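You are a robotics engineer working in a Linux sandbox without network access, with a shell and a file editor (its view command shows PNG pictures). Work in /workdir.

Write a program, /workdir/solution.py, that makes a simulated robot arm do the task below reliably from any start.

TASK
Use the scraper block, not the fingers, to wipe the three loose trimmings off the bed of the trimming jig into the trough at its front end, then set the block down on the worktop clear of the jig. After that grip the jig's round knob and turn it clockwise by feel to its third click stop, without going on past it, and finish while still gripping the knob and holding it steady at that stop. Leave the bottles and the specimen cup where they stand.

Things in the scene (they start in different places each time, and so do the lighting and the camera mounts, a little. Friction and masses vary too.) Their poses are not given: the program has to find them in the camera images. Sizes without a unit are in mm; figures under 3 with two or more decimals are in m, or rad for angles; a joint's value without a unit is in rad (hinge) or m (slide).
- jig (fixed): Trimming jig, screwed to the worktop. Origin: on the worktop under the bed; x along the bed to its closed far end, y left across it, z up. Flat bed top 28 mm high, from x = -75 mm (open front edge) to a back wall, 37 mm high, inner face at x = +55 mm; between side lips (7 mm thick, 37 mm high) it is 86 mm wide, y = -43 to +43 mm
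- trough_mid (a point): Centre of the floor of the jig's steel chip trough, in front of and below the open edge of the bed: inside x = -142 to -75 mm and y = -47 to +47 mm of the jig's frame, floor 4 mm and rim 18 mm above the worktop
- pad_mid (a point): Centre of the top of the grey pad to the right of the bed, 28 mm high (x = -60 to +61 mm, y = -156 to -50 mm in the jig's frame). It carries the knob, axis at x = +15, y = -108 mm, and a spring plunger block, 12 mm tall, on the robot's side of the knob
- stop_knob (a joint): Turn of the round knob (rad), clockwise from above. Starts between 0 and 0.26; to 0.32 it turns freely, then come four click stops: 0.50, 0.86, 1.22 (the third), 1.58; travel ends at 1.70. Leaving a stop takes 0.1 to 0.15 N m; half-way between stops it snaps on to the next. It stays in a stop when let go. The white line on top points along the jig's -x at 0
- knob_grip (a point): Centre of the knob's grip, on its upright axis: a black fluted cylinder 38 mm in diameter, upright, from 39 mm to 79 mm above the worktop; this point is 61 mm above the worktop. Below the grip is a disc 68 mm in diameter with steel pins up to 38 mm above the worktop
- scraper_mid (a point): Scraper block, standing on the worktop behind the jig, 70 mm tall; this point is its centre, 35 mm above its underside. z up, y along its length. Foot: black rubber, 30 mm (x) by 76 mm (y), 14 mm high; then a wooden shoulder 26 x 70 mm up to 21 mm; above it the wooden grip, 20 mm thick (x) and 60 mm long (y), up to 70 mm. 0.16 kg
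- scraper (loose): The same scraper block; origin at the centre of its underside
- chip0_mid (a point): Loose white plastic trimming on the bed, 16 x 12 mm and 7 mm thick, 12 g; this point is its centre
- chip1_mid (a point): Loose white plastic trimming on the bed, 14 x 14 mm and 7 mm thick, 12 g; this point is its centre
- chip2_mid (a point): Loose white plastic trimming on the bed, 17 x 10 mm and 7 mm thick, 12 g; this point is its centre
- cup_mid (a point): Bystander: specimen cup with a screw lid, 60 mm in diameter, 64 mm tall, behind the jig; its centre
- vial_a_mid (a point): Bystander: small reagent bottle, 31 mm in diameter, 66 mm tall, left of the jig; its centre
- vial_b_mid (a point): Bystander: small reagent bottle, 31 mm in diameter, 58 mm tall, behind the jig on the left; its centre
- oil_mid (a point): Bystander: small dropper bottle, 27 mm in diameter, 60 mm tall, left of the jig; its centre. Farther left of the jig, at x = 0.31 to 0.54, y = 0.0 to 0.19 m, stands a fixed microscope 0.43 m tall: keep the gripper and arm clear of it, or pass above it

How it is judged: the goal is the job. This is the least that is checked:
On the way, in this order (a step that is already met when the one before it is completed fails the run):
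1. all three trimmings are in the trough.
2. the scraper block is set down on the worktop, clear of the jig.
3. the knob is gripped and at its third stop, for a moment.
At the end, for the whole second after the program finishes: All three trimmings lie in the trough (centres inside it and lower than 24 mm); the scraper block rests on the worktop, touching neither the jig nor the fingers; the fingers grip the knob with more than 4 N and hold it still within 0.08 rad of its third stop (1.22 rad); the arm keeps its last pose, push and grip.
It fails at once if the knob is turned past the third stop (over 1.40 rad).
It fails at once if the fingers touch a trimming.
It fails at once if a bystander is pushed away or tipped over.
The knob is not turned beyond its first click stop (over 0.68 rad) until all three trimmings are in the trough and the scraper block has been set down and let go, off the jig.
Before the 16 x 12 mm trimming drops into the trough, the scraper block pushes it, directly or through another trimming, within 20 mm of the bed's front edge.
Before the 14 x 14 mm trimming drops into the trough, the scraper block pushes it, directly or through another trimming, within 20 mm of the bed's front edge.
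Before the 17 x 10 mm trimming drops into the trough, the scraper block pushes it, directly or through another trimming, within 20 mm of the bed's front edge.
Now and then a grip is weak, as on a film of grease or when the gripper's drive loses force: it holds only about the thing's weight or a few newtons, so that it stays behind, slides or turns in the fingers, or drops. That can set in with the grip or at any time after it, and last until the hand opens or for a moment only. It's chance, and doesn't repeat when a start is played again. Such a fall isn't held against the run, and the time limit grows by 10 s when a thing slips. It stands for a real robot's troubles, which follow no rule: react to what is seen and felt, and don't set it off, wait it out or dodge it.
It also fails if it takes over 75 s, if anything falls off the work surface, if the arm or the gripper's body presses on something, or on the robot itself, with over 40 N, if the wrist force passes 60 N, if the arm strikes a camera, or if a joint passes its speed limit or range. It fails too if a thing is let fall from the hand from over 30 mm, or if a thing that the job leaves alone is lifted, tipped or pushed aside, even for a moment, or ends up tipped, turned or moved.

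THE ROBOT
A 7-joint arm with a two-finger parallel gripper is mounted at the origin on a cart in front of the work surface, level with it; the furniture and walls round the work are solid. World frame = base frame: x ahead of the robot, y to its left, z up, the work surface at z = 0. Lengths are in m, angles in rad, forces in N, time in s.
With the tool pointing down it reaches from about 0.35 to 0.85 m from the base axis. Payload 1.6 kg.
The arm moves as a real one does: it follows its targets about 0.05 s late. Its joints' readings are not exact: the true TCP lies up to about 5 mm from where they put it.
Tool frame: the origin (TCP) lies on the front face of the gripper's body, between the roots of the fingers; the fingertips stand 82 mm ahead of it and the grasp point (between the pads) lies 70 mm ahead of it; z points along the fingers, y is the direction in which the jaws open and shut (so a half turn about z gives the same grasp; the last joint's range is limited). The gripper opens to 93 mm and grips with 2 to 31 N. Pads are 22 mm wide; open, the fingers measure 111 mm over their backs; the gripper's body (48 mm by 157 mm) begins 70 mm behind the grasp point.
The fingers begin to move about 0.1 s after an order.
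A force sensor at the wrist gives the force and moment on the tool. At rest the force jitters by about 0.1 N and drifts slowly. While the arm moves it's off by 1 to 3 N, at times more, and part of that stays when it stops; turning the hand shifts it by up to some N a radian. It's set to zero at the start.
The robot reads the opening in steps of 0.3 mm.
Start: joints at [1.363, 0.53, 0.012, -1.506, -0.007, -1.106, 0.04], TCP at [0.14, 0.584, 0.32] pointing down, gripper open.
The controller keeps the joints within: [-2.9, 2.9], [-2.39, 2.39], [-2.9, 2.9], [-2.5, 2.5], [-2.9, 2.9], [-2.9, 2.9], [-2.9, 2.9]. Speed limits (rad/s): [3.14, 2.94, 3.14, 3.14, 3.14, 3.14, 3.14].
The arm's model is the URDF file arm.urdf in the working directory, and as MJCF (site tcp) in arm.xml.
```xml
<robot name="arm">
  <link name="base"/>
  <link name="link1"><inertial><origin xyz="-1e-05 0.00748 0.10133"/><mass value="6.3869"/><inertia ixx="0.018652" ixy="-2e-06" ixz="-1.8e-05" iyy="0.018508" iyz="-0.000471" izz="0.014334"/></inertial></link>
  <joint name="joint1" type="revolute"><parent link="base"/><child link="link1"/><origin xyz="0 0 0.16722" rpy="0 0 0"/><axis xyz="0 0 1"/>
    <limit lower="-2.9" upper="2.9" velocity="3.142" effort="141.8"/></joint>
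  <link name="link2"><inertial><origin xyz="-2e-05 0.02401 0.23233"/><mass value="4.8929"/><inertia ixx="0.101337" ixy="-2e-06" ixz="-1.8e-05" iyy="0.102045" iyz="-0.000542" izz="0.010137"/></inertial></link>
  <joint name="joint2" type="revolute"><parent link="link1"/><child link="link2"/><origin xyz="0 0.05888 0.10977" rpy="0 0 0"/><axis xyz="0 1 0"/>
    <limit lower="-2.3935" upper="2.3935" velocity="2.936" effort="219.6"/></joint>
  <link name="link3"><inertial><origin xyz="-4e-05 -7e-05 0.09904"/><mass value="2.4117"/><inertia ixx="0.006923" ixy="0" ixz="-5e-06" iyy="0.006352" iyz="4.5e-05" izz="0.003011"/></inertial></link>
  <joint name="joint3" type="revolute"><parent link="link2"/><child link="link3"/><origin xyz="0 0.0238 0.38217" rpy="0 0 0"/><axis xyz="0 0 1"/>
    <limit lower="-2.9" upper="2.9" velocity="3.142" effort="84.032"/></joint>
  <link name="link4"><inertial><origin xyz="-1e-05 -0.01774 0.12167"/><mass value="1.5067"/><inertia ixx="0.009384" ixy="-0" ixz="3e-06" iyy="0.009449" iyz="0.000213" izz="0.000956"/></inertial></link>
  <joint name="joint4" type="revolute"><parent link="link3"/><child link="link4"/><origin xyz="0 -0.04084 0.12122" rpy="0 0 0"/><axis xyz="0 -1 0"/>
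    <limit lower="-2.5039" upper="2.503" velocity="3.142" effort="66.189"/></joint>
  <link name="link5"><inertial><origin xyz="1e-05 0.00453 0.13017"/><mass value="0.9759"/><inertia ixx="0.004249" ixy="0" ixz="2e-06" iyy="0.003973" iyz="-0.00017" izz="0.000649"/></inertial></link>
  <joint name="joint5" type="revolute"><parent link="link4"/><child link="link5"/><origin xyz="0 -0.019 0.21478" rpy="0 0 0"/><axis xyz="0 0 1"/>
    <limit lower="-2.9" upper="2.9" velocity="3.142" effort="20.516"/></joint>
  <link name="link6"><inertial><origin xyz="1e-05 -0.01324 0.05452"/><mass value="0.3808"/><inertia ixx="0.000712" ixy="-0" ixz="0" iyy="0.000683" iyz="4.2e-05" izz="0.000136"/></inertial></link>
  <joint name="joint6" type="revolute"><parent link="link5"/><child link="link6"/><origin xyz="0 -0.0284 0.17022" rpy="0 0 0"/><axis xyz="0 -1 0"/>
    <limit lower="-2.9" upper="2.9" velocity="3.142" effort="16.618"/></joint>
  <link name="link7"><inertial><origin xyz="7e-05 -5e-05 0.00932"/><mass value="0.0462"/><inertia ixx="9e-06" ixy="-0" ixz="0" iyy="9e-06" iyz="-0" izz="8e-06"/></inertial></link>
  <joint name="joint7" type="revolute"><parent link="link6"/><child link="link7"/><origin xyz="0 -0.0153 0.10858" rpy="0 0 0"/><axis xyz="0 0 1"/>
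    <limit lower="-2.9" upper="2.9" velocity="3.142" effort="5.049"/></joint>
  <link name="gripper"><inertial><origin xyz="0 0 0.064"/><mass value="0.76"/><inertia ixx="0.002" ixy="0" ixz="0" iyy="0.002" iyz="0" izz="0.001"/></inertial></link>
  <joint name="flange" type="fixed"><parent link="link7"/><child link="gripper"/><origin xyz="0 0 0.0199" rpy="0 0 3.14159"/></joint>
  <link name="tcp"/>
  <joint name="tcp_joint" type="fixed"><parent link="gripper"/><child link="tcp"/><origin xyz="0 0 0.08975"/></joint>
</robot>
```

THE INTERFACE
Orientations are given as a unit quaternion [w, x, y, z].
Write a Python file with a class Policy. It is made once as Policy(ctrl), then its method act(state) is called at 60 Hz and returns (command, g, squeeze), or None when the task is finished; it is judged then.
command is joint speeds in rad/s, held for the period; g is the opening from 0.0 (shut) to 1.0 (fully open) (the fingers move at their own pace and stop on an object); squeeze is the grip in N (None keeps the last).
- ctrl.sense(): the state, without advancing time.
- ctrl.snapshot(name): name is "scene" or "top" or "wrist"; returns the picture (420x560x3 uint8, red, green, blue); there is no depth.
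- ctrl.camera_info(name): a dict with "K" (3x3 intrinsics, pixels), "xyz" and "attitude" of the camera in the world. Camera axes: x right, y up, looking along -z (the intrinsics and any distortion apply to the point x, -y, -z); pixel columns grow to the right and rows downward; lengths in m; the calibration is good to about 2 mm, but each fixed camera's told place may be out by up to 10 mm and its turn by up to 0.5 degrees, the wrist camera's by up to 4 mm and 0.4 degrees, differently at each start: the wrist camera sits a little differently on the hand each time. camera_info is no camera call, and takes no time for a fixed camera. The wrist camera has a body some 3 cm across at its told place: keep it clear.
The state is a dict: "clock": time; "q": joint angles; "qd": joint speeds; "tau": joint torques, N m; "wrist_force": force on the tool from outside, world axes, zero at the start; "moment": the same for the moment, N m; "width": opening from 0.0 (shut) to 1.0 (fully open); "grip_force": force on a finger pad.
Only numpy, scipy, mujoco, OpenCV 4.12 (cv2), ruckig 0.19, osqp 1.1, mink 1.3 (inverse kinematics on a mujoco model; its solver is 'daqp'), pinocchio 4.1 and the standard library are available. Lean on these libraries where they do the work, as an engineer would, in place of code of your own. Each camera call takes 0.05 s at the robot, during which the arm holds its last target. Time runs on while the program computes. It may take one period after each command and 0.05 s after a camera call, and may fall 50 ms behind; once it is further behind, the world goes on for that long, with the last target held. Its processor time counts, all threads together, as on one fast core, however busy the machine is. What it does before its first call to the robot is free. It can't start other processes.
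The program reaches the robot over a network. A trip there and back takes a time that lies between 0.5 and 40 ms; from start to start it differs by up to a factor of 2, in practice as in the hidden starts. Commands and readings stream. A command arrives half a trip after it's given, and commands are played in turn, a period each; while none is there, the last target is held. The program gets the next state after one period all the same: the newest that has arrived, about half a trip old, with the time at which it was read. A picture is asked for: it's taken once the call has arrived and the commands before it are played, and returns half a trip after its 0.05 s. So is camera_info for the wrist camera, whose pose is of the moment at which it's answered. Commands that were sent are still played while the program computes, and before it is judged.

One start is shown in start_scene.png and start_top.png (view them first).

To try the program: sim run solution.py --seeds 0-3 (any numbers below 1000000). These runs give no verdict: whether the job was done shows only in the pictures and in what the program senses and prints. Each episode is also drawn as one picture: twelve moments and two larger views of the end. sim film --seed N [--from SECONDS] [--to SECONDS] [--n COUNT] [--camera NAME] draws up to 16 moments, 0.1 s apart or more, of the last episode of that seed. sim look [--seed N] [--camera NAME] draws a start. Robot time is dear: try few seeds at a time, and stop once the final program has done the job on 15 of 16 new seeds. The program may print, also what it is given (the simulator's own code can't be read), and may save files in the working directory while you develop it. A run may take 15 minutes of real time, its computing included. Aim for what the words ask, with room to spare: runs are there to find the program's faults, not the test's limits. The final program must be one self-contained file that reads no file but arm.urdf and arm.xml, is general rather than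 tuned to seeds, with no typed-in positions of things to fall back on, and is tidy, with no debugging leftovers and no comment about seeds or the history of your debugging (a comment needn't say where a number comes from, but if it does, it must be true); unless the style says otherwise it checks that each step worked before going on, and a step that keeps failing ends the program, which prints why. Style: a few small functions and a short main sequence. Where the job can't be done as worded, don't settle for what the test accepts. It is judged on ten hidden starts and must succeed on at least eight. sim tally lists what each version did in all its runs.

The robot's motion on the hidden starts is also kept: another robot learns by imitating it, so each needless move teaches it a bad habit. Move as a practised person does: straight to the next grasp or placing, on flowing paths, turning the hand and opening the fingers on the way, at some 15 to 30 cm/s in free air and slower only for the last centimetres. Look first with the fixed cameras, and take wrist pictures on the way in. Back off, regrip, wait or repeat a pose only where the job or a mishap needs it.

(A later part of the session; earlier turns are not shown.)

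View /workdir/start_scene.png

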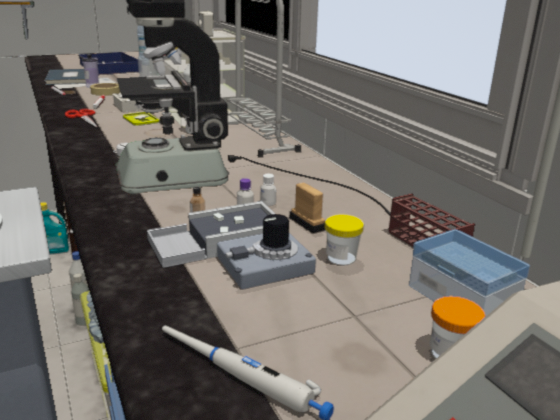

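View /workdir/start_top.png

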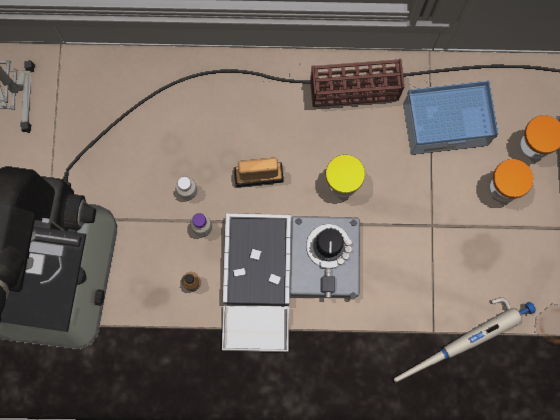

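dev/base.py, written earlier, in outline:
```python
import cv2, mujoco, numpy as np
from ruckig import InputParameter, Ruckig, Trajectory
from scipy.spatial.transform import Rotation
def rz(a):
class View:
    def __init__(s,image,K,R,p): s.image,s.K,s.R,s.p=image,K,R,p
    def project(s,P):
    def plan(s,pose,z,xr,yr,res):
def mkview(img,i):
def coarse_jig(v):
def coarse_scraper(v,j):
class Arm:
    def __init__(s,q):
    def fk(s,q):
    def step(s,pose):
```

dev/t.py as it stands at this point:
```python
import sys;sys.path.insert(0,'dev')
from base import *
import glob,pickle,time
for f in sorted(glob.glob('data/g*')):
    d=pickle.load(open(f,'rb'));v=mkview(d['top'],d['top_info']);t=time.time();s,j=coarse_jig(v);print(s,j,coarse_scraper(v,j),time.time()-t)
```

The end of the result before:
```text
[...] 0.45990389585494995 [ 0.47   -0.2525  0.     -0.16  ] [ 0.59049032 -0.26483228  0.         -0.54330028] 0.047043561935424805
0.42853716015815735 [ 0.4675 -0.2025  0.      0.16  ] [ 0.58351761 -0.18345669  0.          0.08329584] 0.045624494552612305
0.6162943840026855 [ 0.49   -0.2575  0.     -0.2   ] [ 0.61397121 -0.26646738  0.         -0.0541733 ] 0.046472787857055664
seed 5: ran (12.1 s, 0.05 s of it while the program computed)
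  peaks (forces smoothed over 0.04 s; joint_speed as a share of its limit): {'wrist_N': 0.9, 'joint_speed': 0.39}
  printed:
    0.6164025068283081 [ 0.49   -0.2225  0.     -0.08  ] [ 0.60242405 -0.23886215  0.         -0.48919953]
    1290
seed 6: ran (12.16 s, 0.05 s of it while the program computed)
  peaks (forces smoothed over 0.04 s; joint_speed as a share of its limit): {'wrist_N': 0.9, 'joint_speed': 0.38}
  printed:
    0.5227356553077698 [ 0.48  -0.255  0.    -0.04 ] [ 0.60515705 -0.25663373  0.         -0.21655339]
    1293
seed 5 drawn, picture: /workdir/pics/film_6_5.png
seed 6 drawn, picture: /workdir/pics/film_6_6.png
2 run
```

```bash
cd /workdir; cat > dev/v1.py <<'E'
import pickle,sys,cv2,numpy as np
log,pics=pickle.load(open(sys.argv[1],'rb'))
ims=[p[1] for p in pics][int(sys.argv[2]):][:9]
while len(ims)%3: ims.append(ims[0]*0)
cv2.imwrite(sys.argv[3],np.vstack([np.hstack(ims[i:i+3]) for i in range(0,len(ims),3)])[...,::-1])
E
python3 dev/v1.py data/e1_1290.pkl 1 pics/a.png;python3 dev/v1.py data/e1_1293.pkl 1 pics/b.png
python3 - <<'E'
import pickle,numpy as np
np.set_printoptions(precision=4,suppress=True,linewidth=200)
log,pics=pickle.load(open('/workdir/data/e1_1290.pkl','rb'))
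for st,p,q in log[::15]: print(round(st['clock'],2),p,(st['q']-q)*1000,st['wrist_force'].round(2),st['moment'].round(3),round(st['width'],3))
E
```

View /workdir/pics/a.png

View /workdir/pics/b.png

View /workdir/pics/film_6_5.png

```text
0.0 [0.1395 0.5833 0.2496 2.9068] [-0.0394  0.5433  0.      0.9543  0.1486 -1.7853 -0.1208] [0. 0. 0.] [-0.001  0.002  0.003] 1.001
0.36 [0.1448 0.5716 0.2612 2.8727] [  9.4709  20.5341   0.0158  10.5241  -0.199    8.8994 -12.5458] [-0.59  1.42  0.21] [ 0.052  0.002 -0.002] 1.001
0.61 [0.1648 0.5275 0.3047 2.7446] [ 20.848   37.1087  -0.0121  13.18    -1.2828  23.4398 -26.0076] [-0.64  0.1   0.09] [-0.001 -0.008  0.007] 1.001
0.86 [0.1879 0.4767 0.3549 2.5972] [ 23.371   29.0004  -0.0177   3.6544  -1.3468  29.416  -23.0859] [ 1.8   1.42 -1.95] [-0.003 -0.037 -0.001] 1.001
1.11 [0.211  0.426  0.4051 2.4497] [ 27.2993  24.5636  -0.036   -7.3729  -1.2377  34.1115 -19.2578] [-1.6  -0.37  1.93] [-0.012 -0.034 -0.004] 1.001
1.36 [0.2341 0.3751 0.455  2.3019] [ 31.9608  18.441   -0.0484 -16.4011  -1.185   36.9912 -15.1485] [ 1.66  0.5  -1.42] [-0.011 -0.064 -0.004] 1.001
1.61 [0.2621 0.3191 0.487  2.1203] [ 46.7607  12.6871  -0.0527   2.643   -1.0466  15.1435 -18.7135] [ 1.79  2.55 -1.25] [-0.002 -0.06  -0.006] 1.001
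1.86 [0.298  0.2546 0.49   1.8844] [ 59.1441   5.2483  -0.0727  11.4232  -1.0006  -0.231  -18.3547] [ 1.6   0.05 -0.04] [-0.025 -0.082 -0.018] 1.001
2.11 [0.3348 0.1892 0.49   1.6428] [ 61.8998  -3.9166  -0.0556   1.2234  -0.9113  -0.3222 -14.8392] [ 3.53 -0.35  0.22] [-0.024 -0.103 -0.03 ] 1.001
2.36 [0.3716 0.1238 0.49   1.4012] [ 60.5682 -14.3712  -0.0541 -10.2482  -0.71    -0.2537 -15.7219] [-0.4  -0.92  0.67] [-0.066 -0.121 -0.045] 1.001
2.61 [0.4083 0.0585 0.49   1.1596] [ 55.2524 -22.5924  -0.0498 -19.3416  -0.2134   0.9423 -20.6184] [ 2.5  -0.15  1.35] [-0.077 -0.135 -0.074] 1.001
2.86 [ 0.4451 -0.0069  0.49    0.918 ] [ 47.7656 -29.3987  -0.0501 -28.7326   0.5627   3.1399 -27.8043] [ 0.42 -1.26 -0.91] [-0.099 -0.126 -0.077] 1.001
3.11 [ 0.4818 -0.0722  0.4898  0.6765] [ 39.806  -34.8822  -0.0295 -37.8806   0.8394   6.4561 -35.5704] [ 2.31 -2.88  1.04] [-0.111 -0.119 -0.097] 1.001
3.36 [ 0.5105 -0.1238  0.4663  0.4438] [ 20.45   -24.6208  -0.0508   6.5227   0.3867 -26.2308 -48.8079] [ 3.26 -0.98  1.64] [-0.174 -0.14  -0.129] 1.001
3.61 [ 0.5253 -0.1515  0.4017  0.2269] [ 10.8376 -22.9519  -0.0126  33.4415   0.6645 -50.9413 -55.7584] [ 0.18 -1.05  0.48] [-0.161 -0.106 -0.129] 1.001
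3.86 [ 0.5383 -0.1762  0.3321  0.0118] [ 10.9771 -30.9904  -0.0343  21.8723   0.8241 -47.8707 -56.7007] [ 3.87 -3.22 -1.48] [-0.159 -0.097 -0.137] 1.001
4.11 [ 0.5514 -0.201   0.2625 -0.2033] [ 10.214  -36.0768  -0.0126  12.5476   0.9529 -44.033  -57.5588] [-0.53 -1.75 -0.06] [-0.193 -0.068 -0.145] 1.001
4.36 [ 0.5637 -0.2245  0.1967 -0.4068] [  7.9842 -34.7204   0.0121   2.9702   0.9333 -33.9118 -50.1716] [ 3.7  -2.76  1.03] [-0.19  -0.049 -0.139] 1.001
4.61 [ 0.5686 -0.2338  0.1704 -0.488 ] [ 0.0468 -4.788   0.0159 -0.7479  0.4678 -6.0915 -8.9765] [ 1.42 -2.63 -1.51] [-0.214 -0.048 -0.13 ] 1.001
4.86 [ 0.5687 -0.234   0.17   -0.4892] [-0.7909 -3.6155 -0.0012 -0.5713  0.0274 -0.407   0.0968] [ 0.25 -2.66  0.25] [-0.205 -0.031 -0.134] 1.001
5.32 [ 0.5732 -0.2346  0.1613 -0.4892] [ -1.378  -15.5049  -0.0118  -4.2362   0.0605  -7.9934  -1.1878] [ 0.63 -2.84  0.47] [-0.199 -0.019 -0.129] 1.001
5.57 [ 0.5939 -0.2376  0.1214 -0.4892] [ -2.2625 -27.8764   0.0108 -11.7209   0.3075 -13.7049  -2.3877] [ 2.05 -3.63 -0.69] [-0.198 -0.039 -0.133] 1.001
5.82 [ 0.6024 -0.2389  0.105  -0.4892] [ 0.0195  4.1928  0.0403 -0.0237 -0.0233 -0.8196 -0.1879] [ 0.79 -3.56  0.36] [-0.201 -0.052 -0.137] 1.001
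6.07 [ 0.6024 -0.2389  0.105  -0.4892] [ 0.1006 -3.6052  0.0287  0.7779 -0.1776  0.0045  0.0501] [ 0.96 -3.43  0.11] [-0.2   -0.046 -0.13 ] 1.001
6.39 [ 0.5855 -0.2364  0.1073 -0.4275] [  4.9547  17.826    0.0497  37.1864  -0.2735 -14.7132  39.8793] [ 1.37 -3.01 -0.7 ] [-0.185 -0.093 -0.121] 1.001
6.64 [ 0.5376 -0.2294  0.1137 -0.2531] [  7.5628  23.378    0.022   46.3444  -0.5775 -20.6354  62.2537] [ 2.67 -1.48  1.18] [-0.197 -0.057 -0.134] 1.001
6.89 [ 0.4956 -0.2233  0.1193 -0.1002] [  5.7851  11.7258   0.0032  27.2951  -0.9457 -12.1889  41.9846] [ 1.48 -2.08 -1.85] [-0.179 -0.029 -0.125] 1.001
7.14 [ 0.49   -0.2225  0.12   -0.08  ] [ 0.7554 -4.769  -0.2444 -0.3158 -0.9977  0.1362  0.4879] [ 1.05 -3.12 -0.03] [-0.191 -0.094 -0.134] 1.001
7.47 [ 0.4901 -0.2241  0.12   -0.0727] [ 2.8411 -0.3274 -0.2414 -1.4482 -0.3215  1.2705  9.0941] [ 1.53 -2.98 -0.11] [-0.178 -0.065 -0.139] 1.001
7.72 [ 0.4921 -0.2586  0.12    0.0856] [ 26.7832 -13.093   -0.218  -23.2358   0.0478  12.2179  91.7475] [ 2.75 -2.12 -1.38] [-0.133 -0.09  -0.125] 0.632
7.97 [ 0.495  -0.3081  0.12    0.3132] [ 22.4558 -12.9701  -0.2465 -25.9621   0.1326  14.7421  93.3652] [ 2.43 -1.13 -0.11] [-0.171 -0.101 -0.113] 0.619
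8.22 [ 0.4963 -0.3312  0.12    0.4194] [ 0.5145  0.1084 -0.2668 -1.2387  0.1668  3.4058 15.0358] [ 2.67 -2.62 -0.93] [-0.207 -0.111 -0.11 ] 0.619
8.47 [ 0.4963 -0.3314  0.12    0.42  ] [-0.7673 -0.4359 -0.2435  1.4396  0.1669  0.3516 -0.035 ] [ 2.2  -2.13  0.16] [-0.144 -0.121 -0.116] 0.619
8.87 [ 0.4963 -0.3314  0.12    0.3609] [  0.0609  -1.114   -0.2558   0.6796   0.194    0.0891 -38.6862] [ 2.35 -2.59  0.39] [-0.165 -0.108 -0.12 ] 0.619
9.12 [ 0.4963 -0.3314  0.12    0.1763] [  0.0303  -1.1301  -0.246    0.6571   0.1782   0.0914 -59.4541] [ 1.   -1.96  0.97] [-0.15  -0.099 -0.117] 0.619
9.37 [ 0.4963 -0.3314  0.12   -0.0112] [  0.0705  -1.1257  -0.2389   0.6723   0.1636   0.0849 -59.4631] [ 1.42 -1.89  0.31] [-0.192 -0.088 -0.134] 0.619
9.62 [ 0.4963 -0.3314  0.12   -0.1987] [  0.0671  -1.1243  -0.2286   0.655    0.1818   0.1064 -59.4571] [ 1.52 -3.45  0.69] [-0.184 -0.075 -0.131] 0.619
9.87 [ 0.4963 -0.3314  0.12   -0.3862] [  0.0634  -1.1183  -0.2369   0.6563   0.1918   0.0999 -59.4573] [ 0.94 -2.75  0.35] [-0.202 -0.042 -0.136] 0.619
10.12 [ 0.4963 -0.3314  0.12   -0.5737] [  0.06    -1.1053  -0.2507   0.6665   0.173    0.0711 -59.455 ] [ 0.95 -2.82  0.28] [-0.202 -0.036 -0.136] 0.619
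10.37 [ 0.4963 -0.3314  0.12   -0.6794] [  0.0446  -1.1294  -0.2477   0.68     0.1857   0.0757 -12.5867] [-0.11 -3.22  0.2 ] [-0.193 -0.017 -0.132] 0.619
10.62 [ 0.4963 -0.3314  0.12   -0.68  ] [ 0.0693 -1.1517 -0.2355  0.6667  0.0444  0.1093 -0.0486] [ 0.44 -2.88 -0.2 ] [-0.181 -0.019 -0.117] 0.619
```

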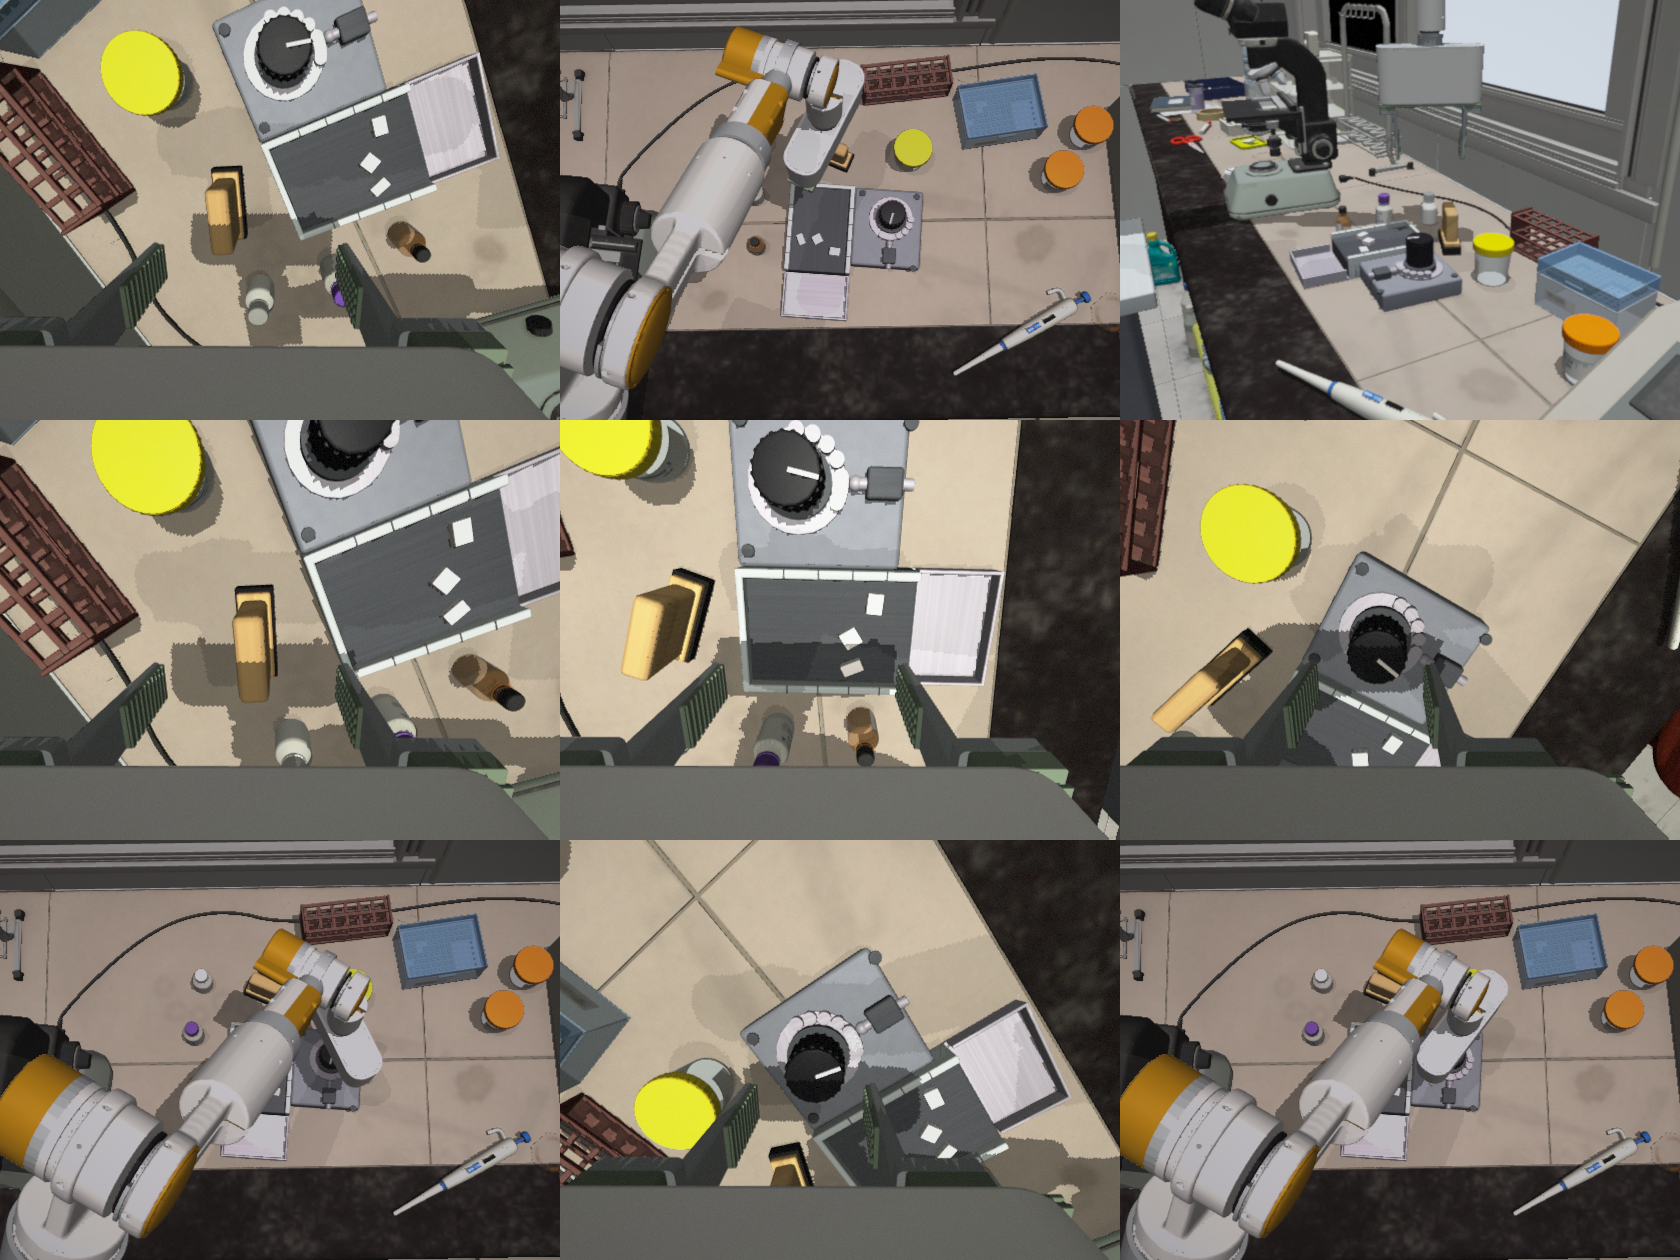

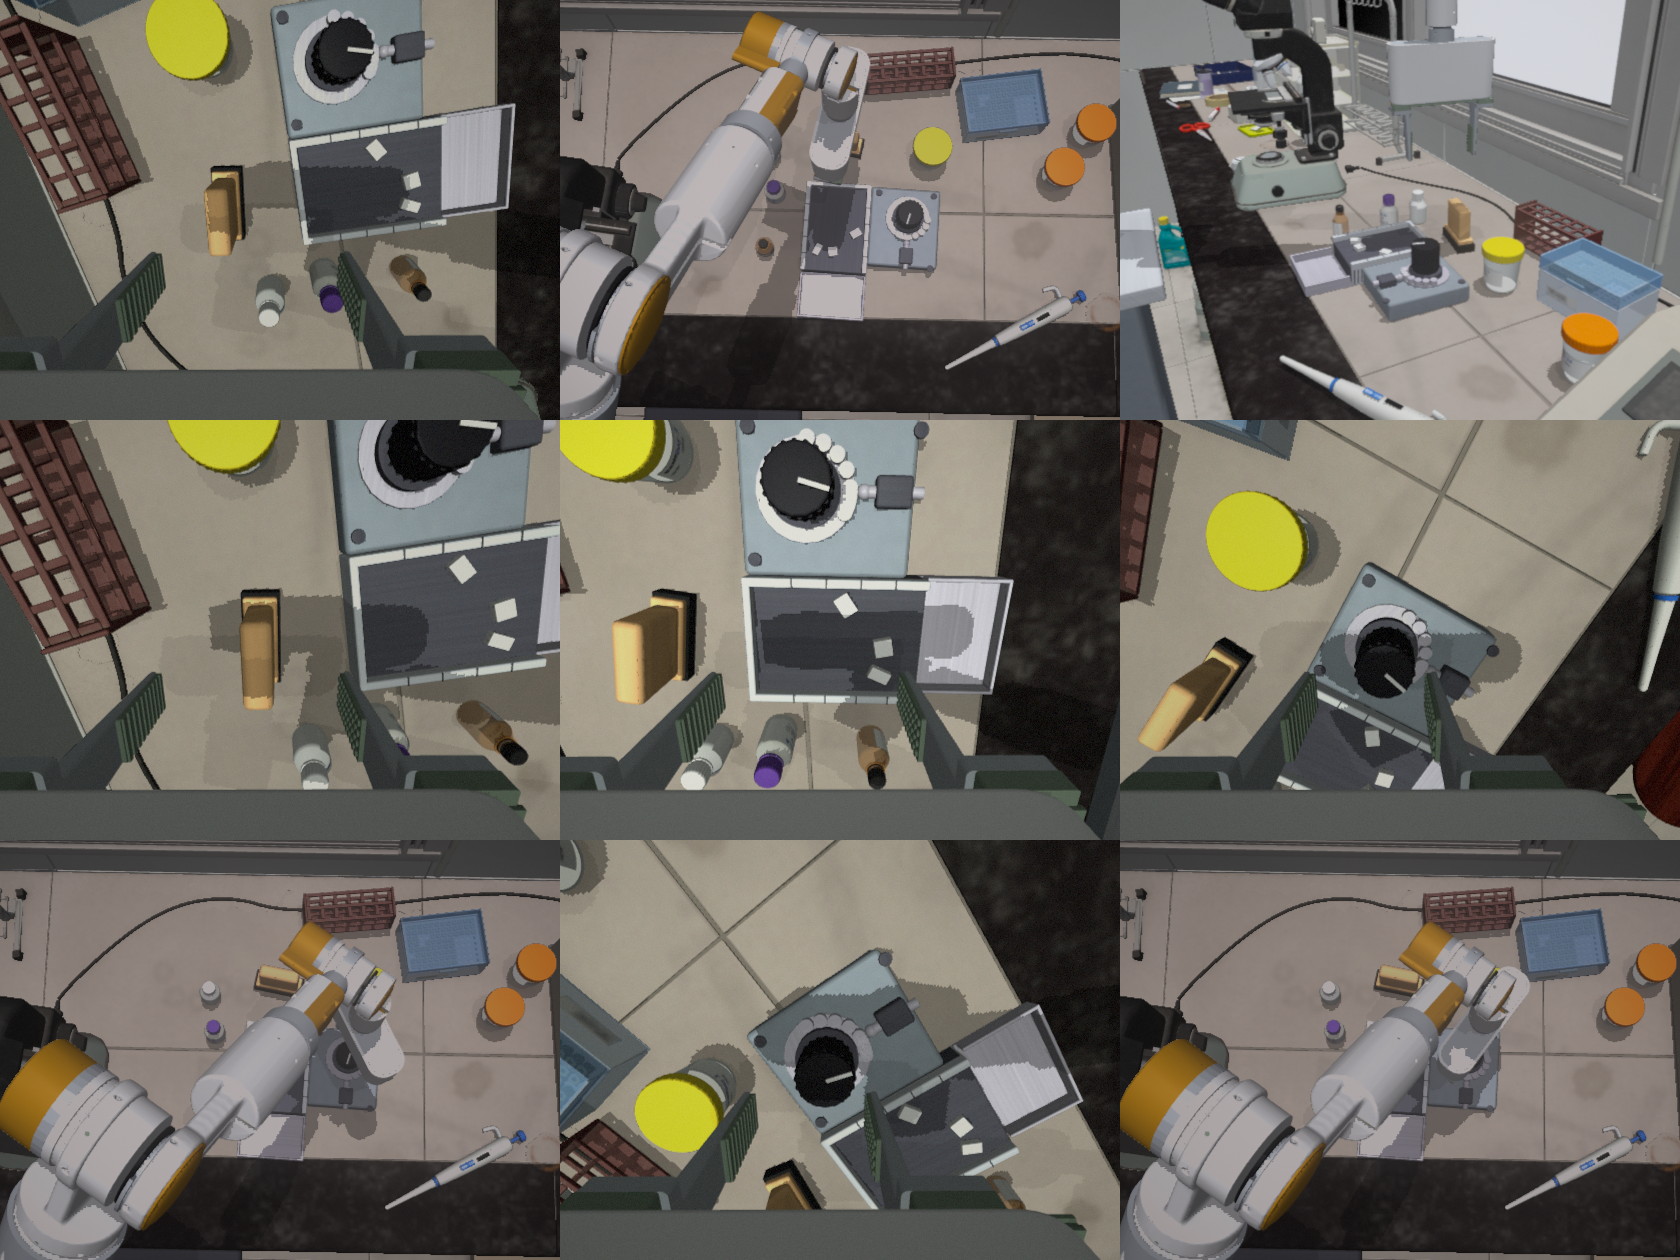

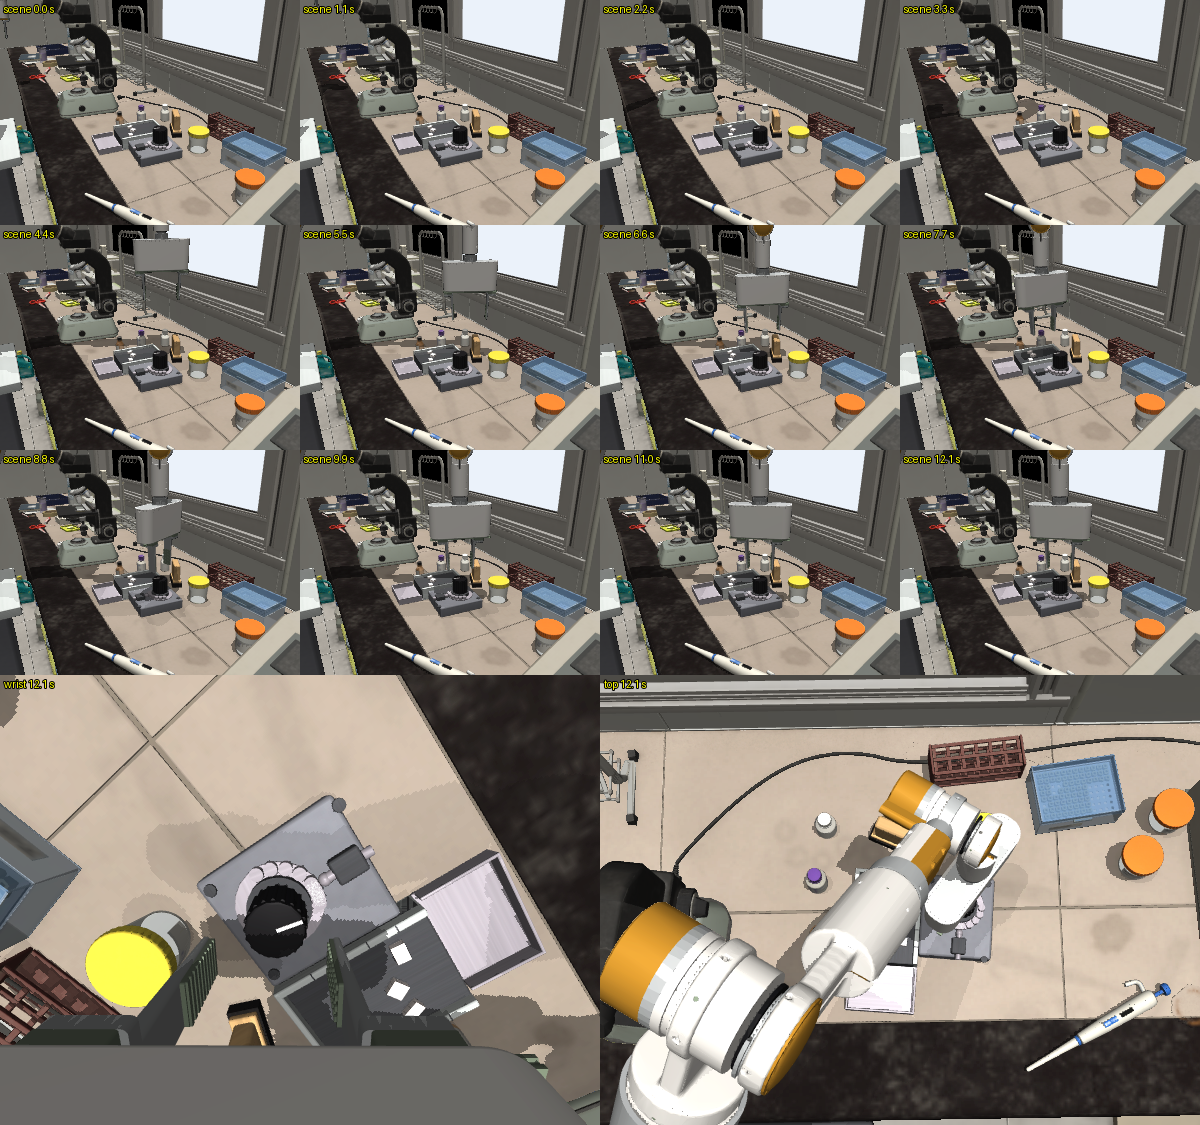

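```bash
cd /workdir; cat > dev/t.py <<'E'
import sys;sys.path.insert(0,'dev')
from base import *
import glob,pickle,time
np.set_printoptions(precision=2,suppress=True,linewidth=200)
out=[]
for f in sorted(glob.glob('data/e1*')):
    log,pics=pickle.load(open(f,'rb'))
    n,im,i,st,pose=pics[1];v=mkview(im,i);a=Arm(st['q']);p,R=a.fk(st['q'])
    print((R.T@(v.p-p))*1000)
    S=3;big=cv2.resize(im,None,fx=S,fy=S,interpolation=cv2.INTER_CUBIC);big=(255*(big/255.)**.6).astype(np.uint8)
    for x in(-.011,.011):
      for y in(-.0465,.0465):
        for z in (.082,.058):
            u=(v.project(p+R@[x,y,z])+.5)*S-.5;cv2.circle(big,tuple(np.round(u).astype(int)),3,(255,0,0),-1)
    out.append(big[130*S:390*S,20*S:540*S])
cv2.imwrite('pics/a.png',np.vstack(out)[...,::-1])
for st,p,q in log:
    if 4.3<st['clock']<6.3: print(round(st['clock'],3),p[:3]*1000,(a.fk(st['q'])[0]-[0,0,.07]-p[:3])*1000,st['wrist_force'],st['moment']*100)
E
python3 dev/t.py
```

View /workdir/pics/a.png

```text
[ 79.65  17.43 -69.95]
[ 79.65  17.42 -69.95]
4.308 [ 559.5  -237.73  213.28] [-4.49  9.01 24.32] [-1.28 -2.37  0.93] [-12.21   5.97  14.62]
4.325 [ 560.27 -239.49  209.14] [-4.4   8.84 23.95] [-1.75 -2.89  1.76] [-12.56   6.18  15.35]
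4.342 [ 561.02 -241.19  205.15] [-4.29  8.63 23.42] [-0.4  -2.07 -0.02] [-13.45   5.8   14.21]
4.358 [ 561.73 -242.81  201.34] [-4.17  8.33 22.74] [-0.69 -2.07  1.19] [-13.2    5.23  15.15]
4.375 [ 562.41 -244.35  197.73] [-4.03  8.01 21.91] [ 0.06 -1.42  0.33] [-13.98   5.75  15.1 ]
4.392 [ 563.04 -245.78  194.35] [-3.88  7.62 20.92] [-1.03 -2.49 -0.36] [-13.19   6.1   14.86]
4.408 [ 563.64 -247.13  191.19] [-3.71  7.18 19.79] [-2.58 -2.7  -0.89] [-14.61   6.03  15.75]
4.425 [ 564.19 -248.37  188.26] [-3.54  6.7  18.55] [-2.86 -1.96  0.02] [-14.15   4.74  14.08]
4.442 [ 564.69 -249.52  185.56] [-3.37  6.21 17.23] [-3.14 -2.29  0.3 ] [-15.37   4.92  15.83]
4.458 [ 565.16 -250.58  183.08] [-3.2   5.7  15.85] [-1.54 -2.62 -1.19] [-14.16   4.58  15.71]
4.475 [ 565.58 -251.53  180.83] [-3.03  5.19 14.45] [-1.48 -4.97 -0.81] [-15.31   4.4   15.85]
4.492 [ 565.96 -252.4   178.81] [-2.9   4.69 13.  ] [-0.95 -5.39 -0.84] [-15.69   4.7   14.49]
4.508 [ 566.3  -253.16  177.01] [-2.78  4.21 11.56] [-2.26 -5.96 -0.18] [-15.24   5.03  14.83]
4.525 [ 566.59 -253.83  175.44] [-2.67  3.75 10.13] [-2.89 -5.54 -0.31] [-14.53   5.62  15.59]
4.542 [ 566.84 -254.4   174.1 ] [-2.58  3.28  8.71] [-3.09 -4.95  0.1 ] [-13.12   4.61  14.32]
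4.558 [ 567.05 -254.87  172.98] [-2.45  2.85  7.33] [-2.48 -5.17 -0.55] [-15.24   4.2   14.46]
4.575 [ 567.22 -255.25  172.09] [-2.35  2.39  5.98] [-2.16 -5.51  0.12] [-14.19   6.35  16.06]
4.592 [ 567.35 -255.55  171.39] [-2.22  1.98  4.73] [-2.21 -5.31 -0.48] [-14.55   5.75  15.17]
4.608 [ 567.45 -255.77  170.87] [-2.06  1.59  3.6 ] [-2.07 -4.72 -0.18] [-15.42   6.68  14.84]
4.625 [ 567.52 -255.93  170.5 ] [-1.89  1.22  2.57] [-2.   -4.61 -0.12] [-14.7    6.24  14.59]
4.642 [ 567.56 -256.04  170.25] [-1.7   0.89  1.73] [-1.7  -4.34 -0.52] [-15.03   5.34  15.05]
4.658 [ 567.59 -256.1   170.1 ] [-1.51  0.61  1.05] [-2.27 -5.09  0.11] [-14.58   5.89  16.12]
4.675 [ 567.6  -256.13  170.03] [-1.28  0.37  0.55] [-1.94 -4.63  0.18] [-13.77   6.97  14.67]
4.692 [ 567.61 -256.14  170.  ] [-1.09  0.18  0.23] [-2.15 -4.64  0.2 ] [-14.14   5.55  14.97]
4.708 [ 567.61 -256.14  170.  ] [-0.89  0.06  0.1 ] [-2.14 -4.53  0.12] [-13.63   6.68  14.91]
4.725 [ 567.61 -256.14  170.  ] [-0.71 -0.03  0.17] [-1.96 -4.24 -0.16] [-14.03   6.47  16.05]
4.742 [ 567.61 -256.14  170.  ] [-0.55 -0.09  0.33] [-1.78 -4.1   0.22] [-12.58   5.21  14.99]
4.758 [ 567.61 -256.14  170.  ] [-0.41 -0.14  0.53] [-1.5  -4.61  0.24] [-13.17   6.85  15.54]
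4.775 [ 567.61 -256.14  170.  ] [-0.29 -0.18  0.8 ] [-1.63 -4.4   0.34] [-13.5    6.25  15.58]
4.792 [ 567.61 -256.14  170.  ] [-0.2  -0.23  1.1 ] [-1.43 -4.48  0.29] [-12.86   6.19  14.42]
4.808 [ 567.61 -256.14  170.  ] [-0.11 -0.29  1.41] [-1.49 -4.2   0.1 ] [-12.83   5.71  15.12]
4.825 [ 567.61 -256.14  170.  ] [-0.05 -0.31  1.7 ] [-1.66 -4.    0.12] [-12.26   5.69  15.02]
4.842 [ 567.61 -256.14  170.  ] [ 0.01 -0.33  1.96] [-1.56 -4.11  0.05] [-13.18   4.85  14.42]
4.858 [ 567.61 -256.14  170.  ] [ 0.05 -0.36  2.16] [-1.71 -4.23  0.16] [-11.5    5.35  15.06]
4.875 [ 567.61 -256.14  170.  ] [ 0.1  -0.36  2.35] [-1.61 -4.2  -0.05] [-10.72   6.09  14.52]
4.892 [ 567.61 -256.14  170.  ] [ 0.12 -0.39  2.46] [-1.64 -4.11 -0.04] [-13.25   6.26  15.37]
4.908 [ 567.61 -256.14  170.  ] [ 0.13 -0.39  2.53] [-1.79 -4.02 -0.03] [-13.52   5.65  14.73]
4.925 [ 567.61 -256.14  170.  ] [ 0.13 -0.42  2.55] [-1.91 -4.21  0.06] [-12.72   6.26  15.81]
5.142 [ 567.63 -256.14  169.97] [ 0.13 -0.41  1.91] [-1.89 -4.42 -0.26] [-12.62   6.51  15.52]
5.158 [ 567.67 -256.14  169.89] [ 0.1  -0.37  1.87] [-1.79 -4.28 -0.12] [-12.98   6.46  15.95]
5.175 [ 567.76 -256.15  169.74] [ 0.01 -0.35  1.9 ] [-1.83 -4.48 -0.1 ] [-13.5    5.71  14.91]
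5.192 [ 567.9  -256.15  169.5 ] [-0.15 -0.35  2.02] [-2.03 -4.37 -0.18] [-13.16   6.22  15.16]
5.208 [ 568.11 -256.15  169.13] [-0.33 -0.31  2.27] [-2.09 -4.38 -0.09] [-12.55   7.18  15.02]
5.225 [ 568.4  -256.15  168.62] [-0.61 -0.32  2.67] [-2.4  -4.44 -0.08] [-12.39   6.13  15.78]
5.242 [ 568.8  -256.16  167.95] [-0.95 -0.3   3.2 ] [-2.26 -4.54 -0.09] [-12.65   6.83  16.32]
5.258 [ 569.3  -256.17  167.08] [-1.36 -0.29  3.92] [-2.22 -4.17 -0.21] [-13.09   8.19  14.7 ]
5.275 [ 569.92 -256.17  166.  ] [-1.84 -0.26  4.78] [-1.88 -4.17 -0.19] [-13.34   7.24  14.92]
5.292 [ 570.67 -256.18  164.7 ] [-2.35 -0.26  5.79] [-2.12 -4.18  0.26] [-12.66   7.82  15.35]
5.308 [ 571.55 -256.2   163.18] [-2.9  -0.25  6.94] [-2.11 -4.1  -0.16] [-12.64   9.31  15.66]
5.325 [ 572.55 -256.21  161.45] [-3.47 -0.27  8.14] [-2.08 -4.34 -0.23] [-11.54   9.09  15.68]
5.342 [ 573.67 -256.22  159.5 ] [-4.03 -0.27  9.42] [-1.45 -4.12 -0.79] [-11.79   9.99  15.27]
5.358 [ 574.91 -256.24  157.35] [-4.59 -0.27 10.72] [-1.07 -3.91 -0.68] [-12.15  10.    15.14]
5.375 [ 576.26 -256.26  155.03] [-5.11 -0.3  11.97] [-0.8  -4.23  0.06] [-12.05  10.19  15.87]
5.392 [ 577.69 -256.28  152.56] [-5.61 -0.32 13.14] [-1.45 -4.93  0.47] [-11.85   9.14  15.87]
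5.408 [ 579.19 -256.29  149.95] [-6.04 -0.34 14.19] [-1.12 -4.54  0.43] [-12.58   9.47  15.47]
5.425 [ 580.76 -256.32  147.24] [-6.39 -0.33 15.04] [-1.96 -5.09  0.76] [-12.78   8.94  15.41]
5.442 [ 582.37 -256.34  144.45] [-6.7  -0.35 15.72] [-0.72 -3.67  0.68] [-12.4    9.26  15.93]
5.458 [ 584.01 -256.36  141.61] [-6.93 -0.34 16.2 ] [-1.29 -4.73  1.45] [-12.01   8.68  14.67]
5.475 [ 585.67 -256.38  138.73] [-7.09 -0.33 16.47] [-0.2  -5.34  1.66] [-12.46   7.64  14.86]
5.492 [ 587.34 -256.4   135.85] [-7.21 -0.33 16.53] [-0.46 -5.83  1.87] [-11.34   7.86  15.07]
5.508 [ 589.   -256.42  132.97] [-7.26 -0.28 16.36] [-0.44 -4.75  3.06] [-11.63   6.08  14.3 ]
5.525 [ 590.64 -256.44  130.13] [-7.28 -0.21 16.05] [-1.15 -3.87  2.6 ] [-12.88   7.19  15.83]
5.542 [ 592.24 -256.47  127.36] [-7.25 -0.19 15.56] [-1.15 -5.12  3.57] [-13.33   6.58  15.41]
5.558 [ 593.8  -256.49  124.66] [-7.17 -0.14 14.93] [-1.23 -5.35  2.26] [-13.09   5.61  14.63]
5.575 [ 595.29 -256.5   122.07] [-7.03 -0.11 14.16] [-0.63 -5.28  1.83] [-11.99   6.19  15.8 ]
5.592 [ 596.71 -256.52  119.62] [-6.83 -0.05 13.26] [-0.93 -4.55  1.36] [-12.16   6.01  14.79]
5.608 [ 598.04 -256.54  117.32] [-6.59  0.   12.25] [-2.15 -4.21  0.94] [-12.8    5.05  14.97]
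5.625 [ 599.27 -256.56  115.2 ] [-6.26  0.05 11.14] [-1.72 -4.2   1.42] [-12.79   5.78  15.66]
5.642 [ 600.37 -256.57  113.28] [-5.87  0.1   9.91] [-1.56 -2.92  0.52] [-12.95   5.2   14.61]
5.658 [ 601.35 -256.58  111.58] [-5.41  0.15  8.58] [-1.31 -2.99  1.34] [-11.96   4.93  15.16]
5.675 [ 602.21 -256.6   110.1 ] [-4.91  0.2   7.22] [-1.2  -3.83  1.54] [-11.34   4.73  14.89]
5.692 [ 602.94 -256.6   108.83] [-4.38  0.22  5.79] [-2.8  -3.16  0.96] [-12.83   4.66  15.8 ]
5.708 [ 603.55 -256.61  107.78] [-3.82  0.26  4.35] [-1.5  -4.08 -0.1 ] [-11.35   3.05  15.21]
5.725 [ 604.04 -256.62  106.94] [-3.26  0.3   2.96] [-1.69 -3.47  0.41] [-12.99   2.73  15.4 ]
5.742 [ 604.41 -256.62  106.29] [-2.7   0.34  1.65] [-2.23 -3.9   0.12] [-11.81   4.32  14.62]
5.758 [ 604.69 -256.63  105.8 ] [-2.18  0.38  0.43] [-3.24 -4.01 -0.22] [-11.15   3.41  15.81]
5.775 [ 604.89 -256.63  105.46] [-1.7   0.38 -0.64] [-2.56 -4.93  0.09] [-12.4    2.89  16.08]
5.792 [ 605.02 -256.63  105.23] [-1.28  0.4  -1.51] [-2.48 -4.68 -0.19] [-13.16   4.18  15.99]
5.808 [ 605.1  -256.63  105.09] [-0.91  0.39 -2.18] [-2.38 -4.35  0.06] [-12.18   4.2   15.72]
5.825 [ 605.14 -256.63  105.03] [-0.62  0.37 -2.65] [-2.38 -4.32 -0.67] [-13.42   4.58  15.45]
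5.842 [ 605.16 -256.63  105.  ] [-0.38  0.36 -2.89] [-2.01 -4.48 -0.65] [-12.28   4.36  14.72]
5.858 [ 605.16 -256.63  105.  ] [-0.21  0.32 -2.89] [-2.   -4.24 -0.63] [-13.08   3.46  15.74]
5.875 [ 605.16 -256.63  105.  ] [-0.08  0.26 -2.68] [-1.47 -4.19 -0.29] [-12.08   4.34  14.59]
5.892 [ 605.16 -256.63  105.  ] [ 0.02  0.23 -2.38] [-1.33 -4.63 -0.49] [-13.06   4.84  14.29]
5.908 [ 605.16 -256.63  105.  ] [ 0.09  0.2  -1.95] [-2.05 -4.25 -0.29] [-13.2    6.2   15.55]
5.925 [ 605.16 -256.63  105.  ] [ 0.17  0.18 -1.45] [-2.1  -3.79  0.05] [-12.51   6.11  15.23]
5.942 [ 605.16 -256.63  105.  ] [ 0.26  0.15 -0.86] [-2.13 -3.67  0.48] [-12.29   5.25  14.49]
5.958 [ 605.16 -256.63  105.  ] [ 0.33  0.1  -0.28] [-1.92 -4.05  0.51] [-13.39   5.94  14.67]
5.975 [ 605.16 -256.63  105.  ] [0.42 0.06 0.31] [-1.87 -3.64  0.27] [-13.3    5.23  14.42]
5.992 [ 605.16 -256.63  105.  ] [0.5  0.03 0.85] [-1.99 -3.44  0.27] [-12.76   5.1   14.57]
6.008 [ 605.16 -256.63  105.  ] [0.56 0.   1.32] [-2.09 -4.15  0.18] [-13.41   6.4   15.54]
6.025 [ 605.16 -256.63  105.  ] [ 0.62 -0.02  1.72] [-2.16 -5.04 -0.06] [-12.33   6.16  14.98]
6.042 [ 605.16 -256.63  105.  ] [ 0.67 -0.02  2.06] [-1.75 -4.27  0.12] [-12.85   6.16  14.32]
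6.058 [ 605.16 -256.63  105.  ] [ 0.72 -0.06  2.35] [-2.06 -4.27  0.34] [-13.31   5.63  14.77]
6.075 [ 605.15 -256.63  105.  ] [ 0.74 -0.05  2.51] [-2.19 -4.18  0.63] [-12.69   5.27  15.56]
6.175 [ 605.12 -256.63  105.  ] [ 0.8  -0.07  2.75] [-1.84 -4.2   0.05] [-13.28   5.54  15.17]
6.192 [ 605.03 -256.63  105.01] [ 0.89 -0.08  2.74] [-1.98 -4.26  0.  ] [-12.36   5.9   14.76]
6.208 [ 604.86 -256.63  105.04] [ 1.05 -0.09  2.71] [-1.93 -4.17  0.12] [-12.18   5.93  14.72]
6.225 [ 604.58 -256.63  105.07] [ 1.32 -0.08  2.65] [-1.92 -4.28  0.06] [-12.26   6.67  14.62]
6.242 [ 604.16 -256.62  105.12] [ 1.77 -0.09  2.63] [-1.9  -4.04  0.26] [-11.82   6.2   14.42]
6.258 [ 603.58 -256.61  105.19] [ 2.38 -0.1   2.56] [-1.96 -4.03  0.23] [-12.35   6.45  14.51]
6.275 [ 602.8  -256.6   105.28] [ 3.18 -0.12  2.48] [-1.76 -4.29  0.4 ] [-12.53   5.65  14.17]
6.292 [ 601.81 -256.59  105.4 ] [ 4.17 -0.15  2.34] [-1.62 -4.26  0.38] [-13.4    5.18  14.08]
```

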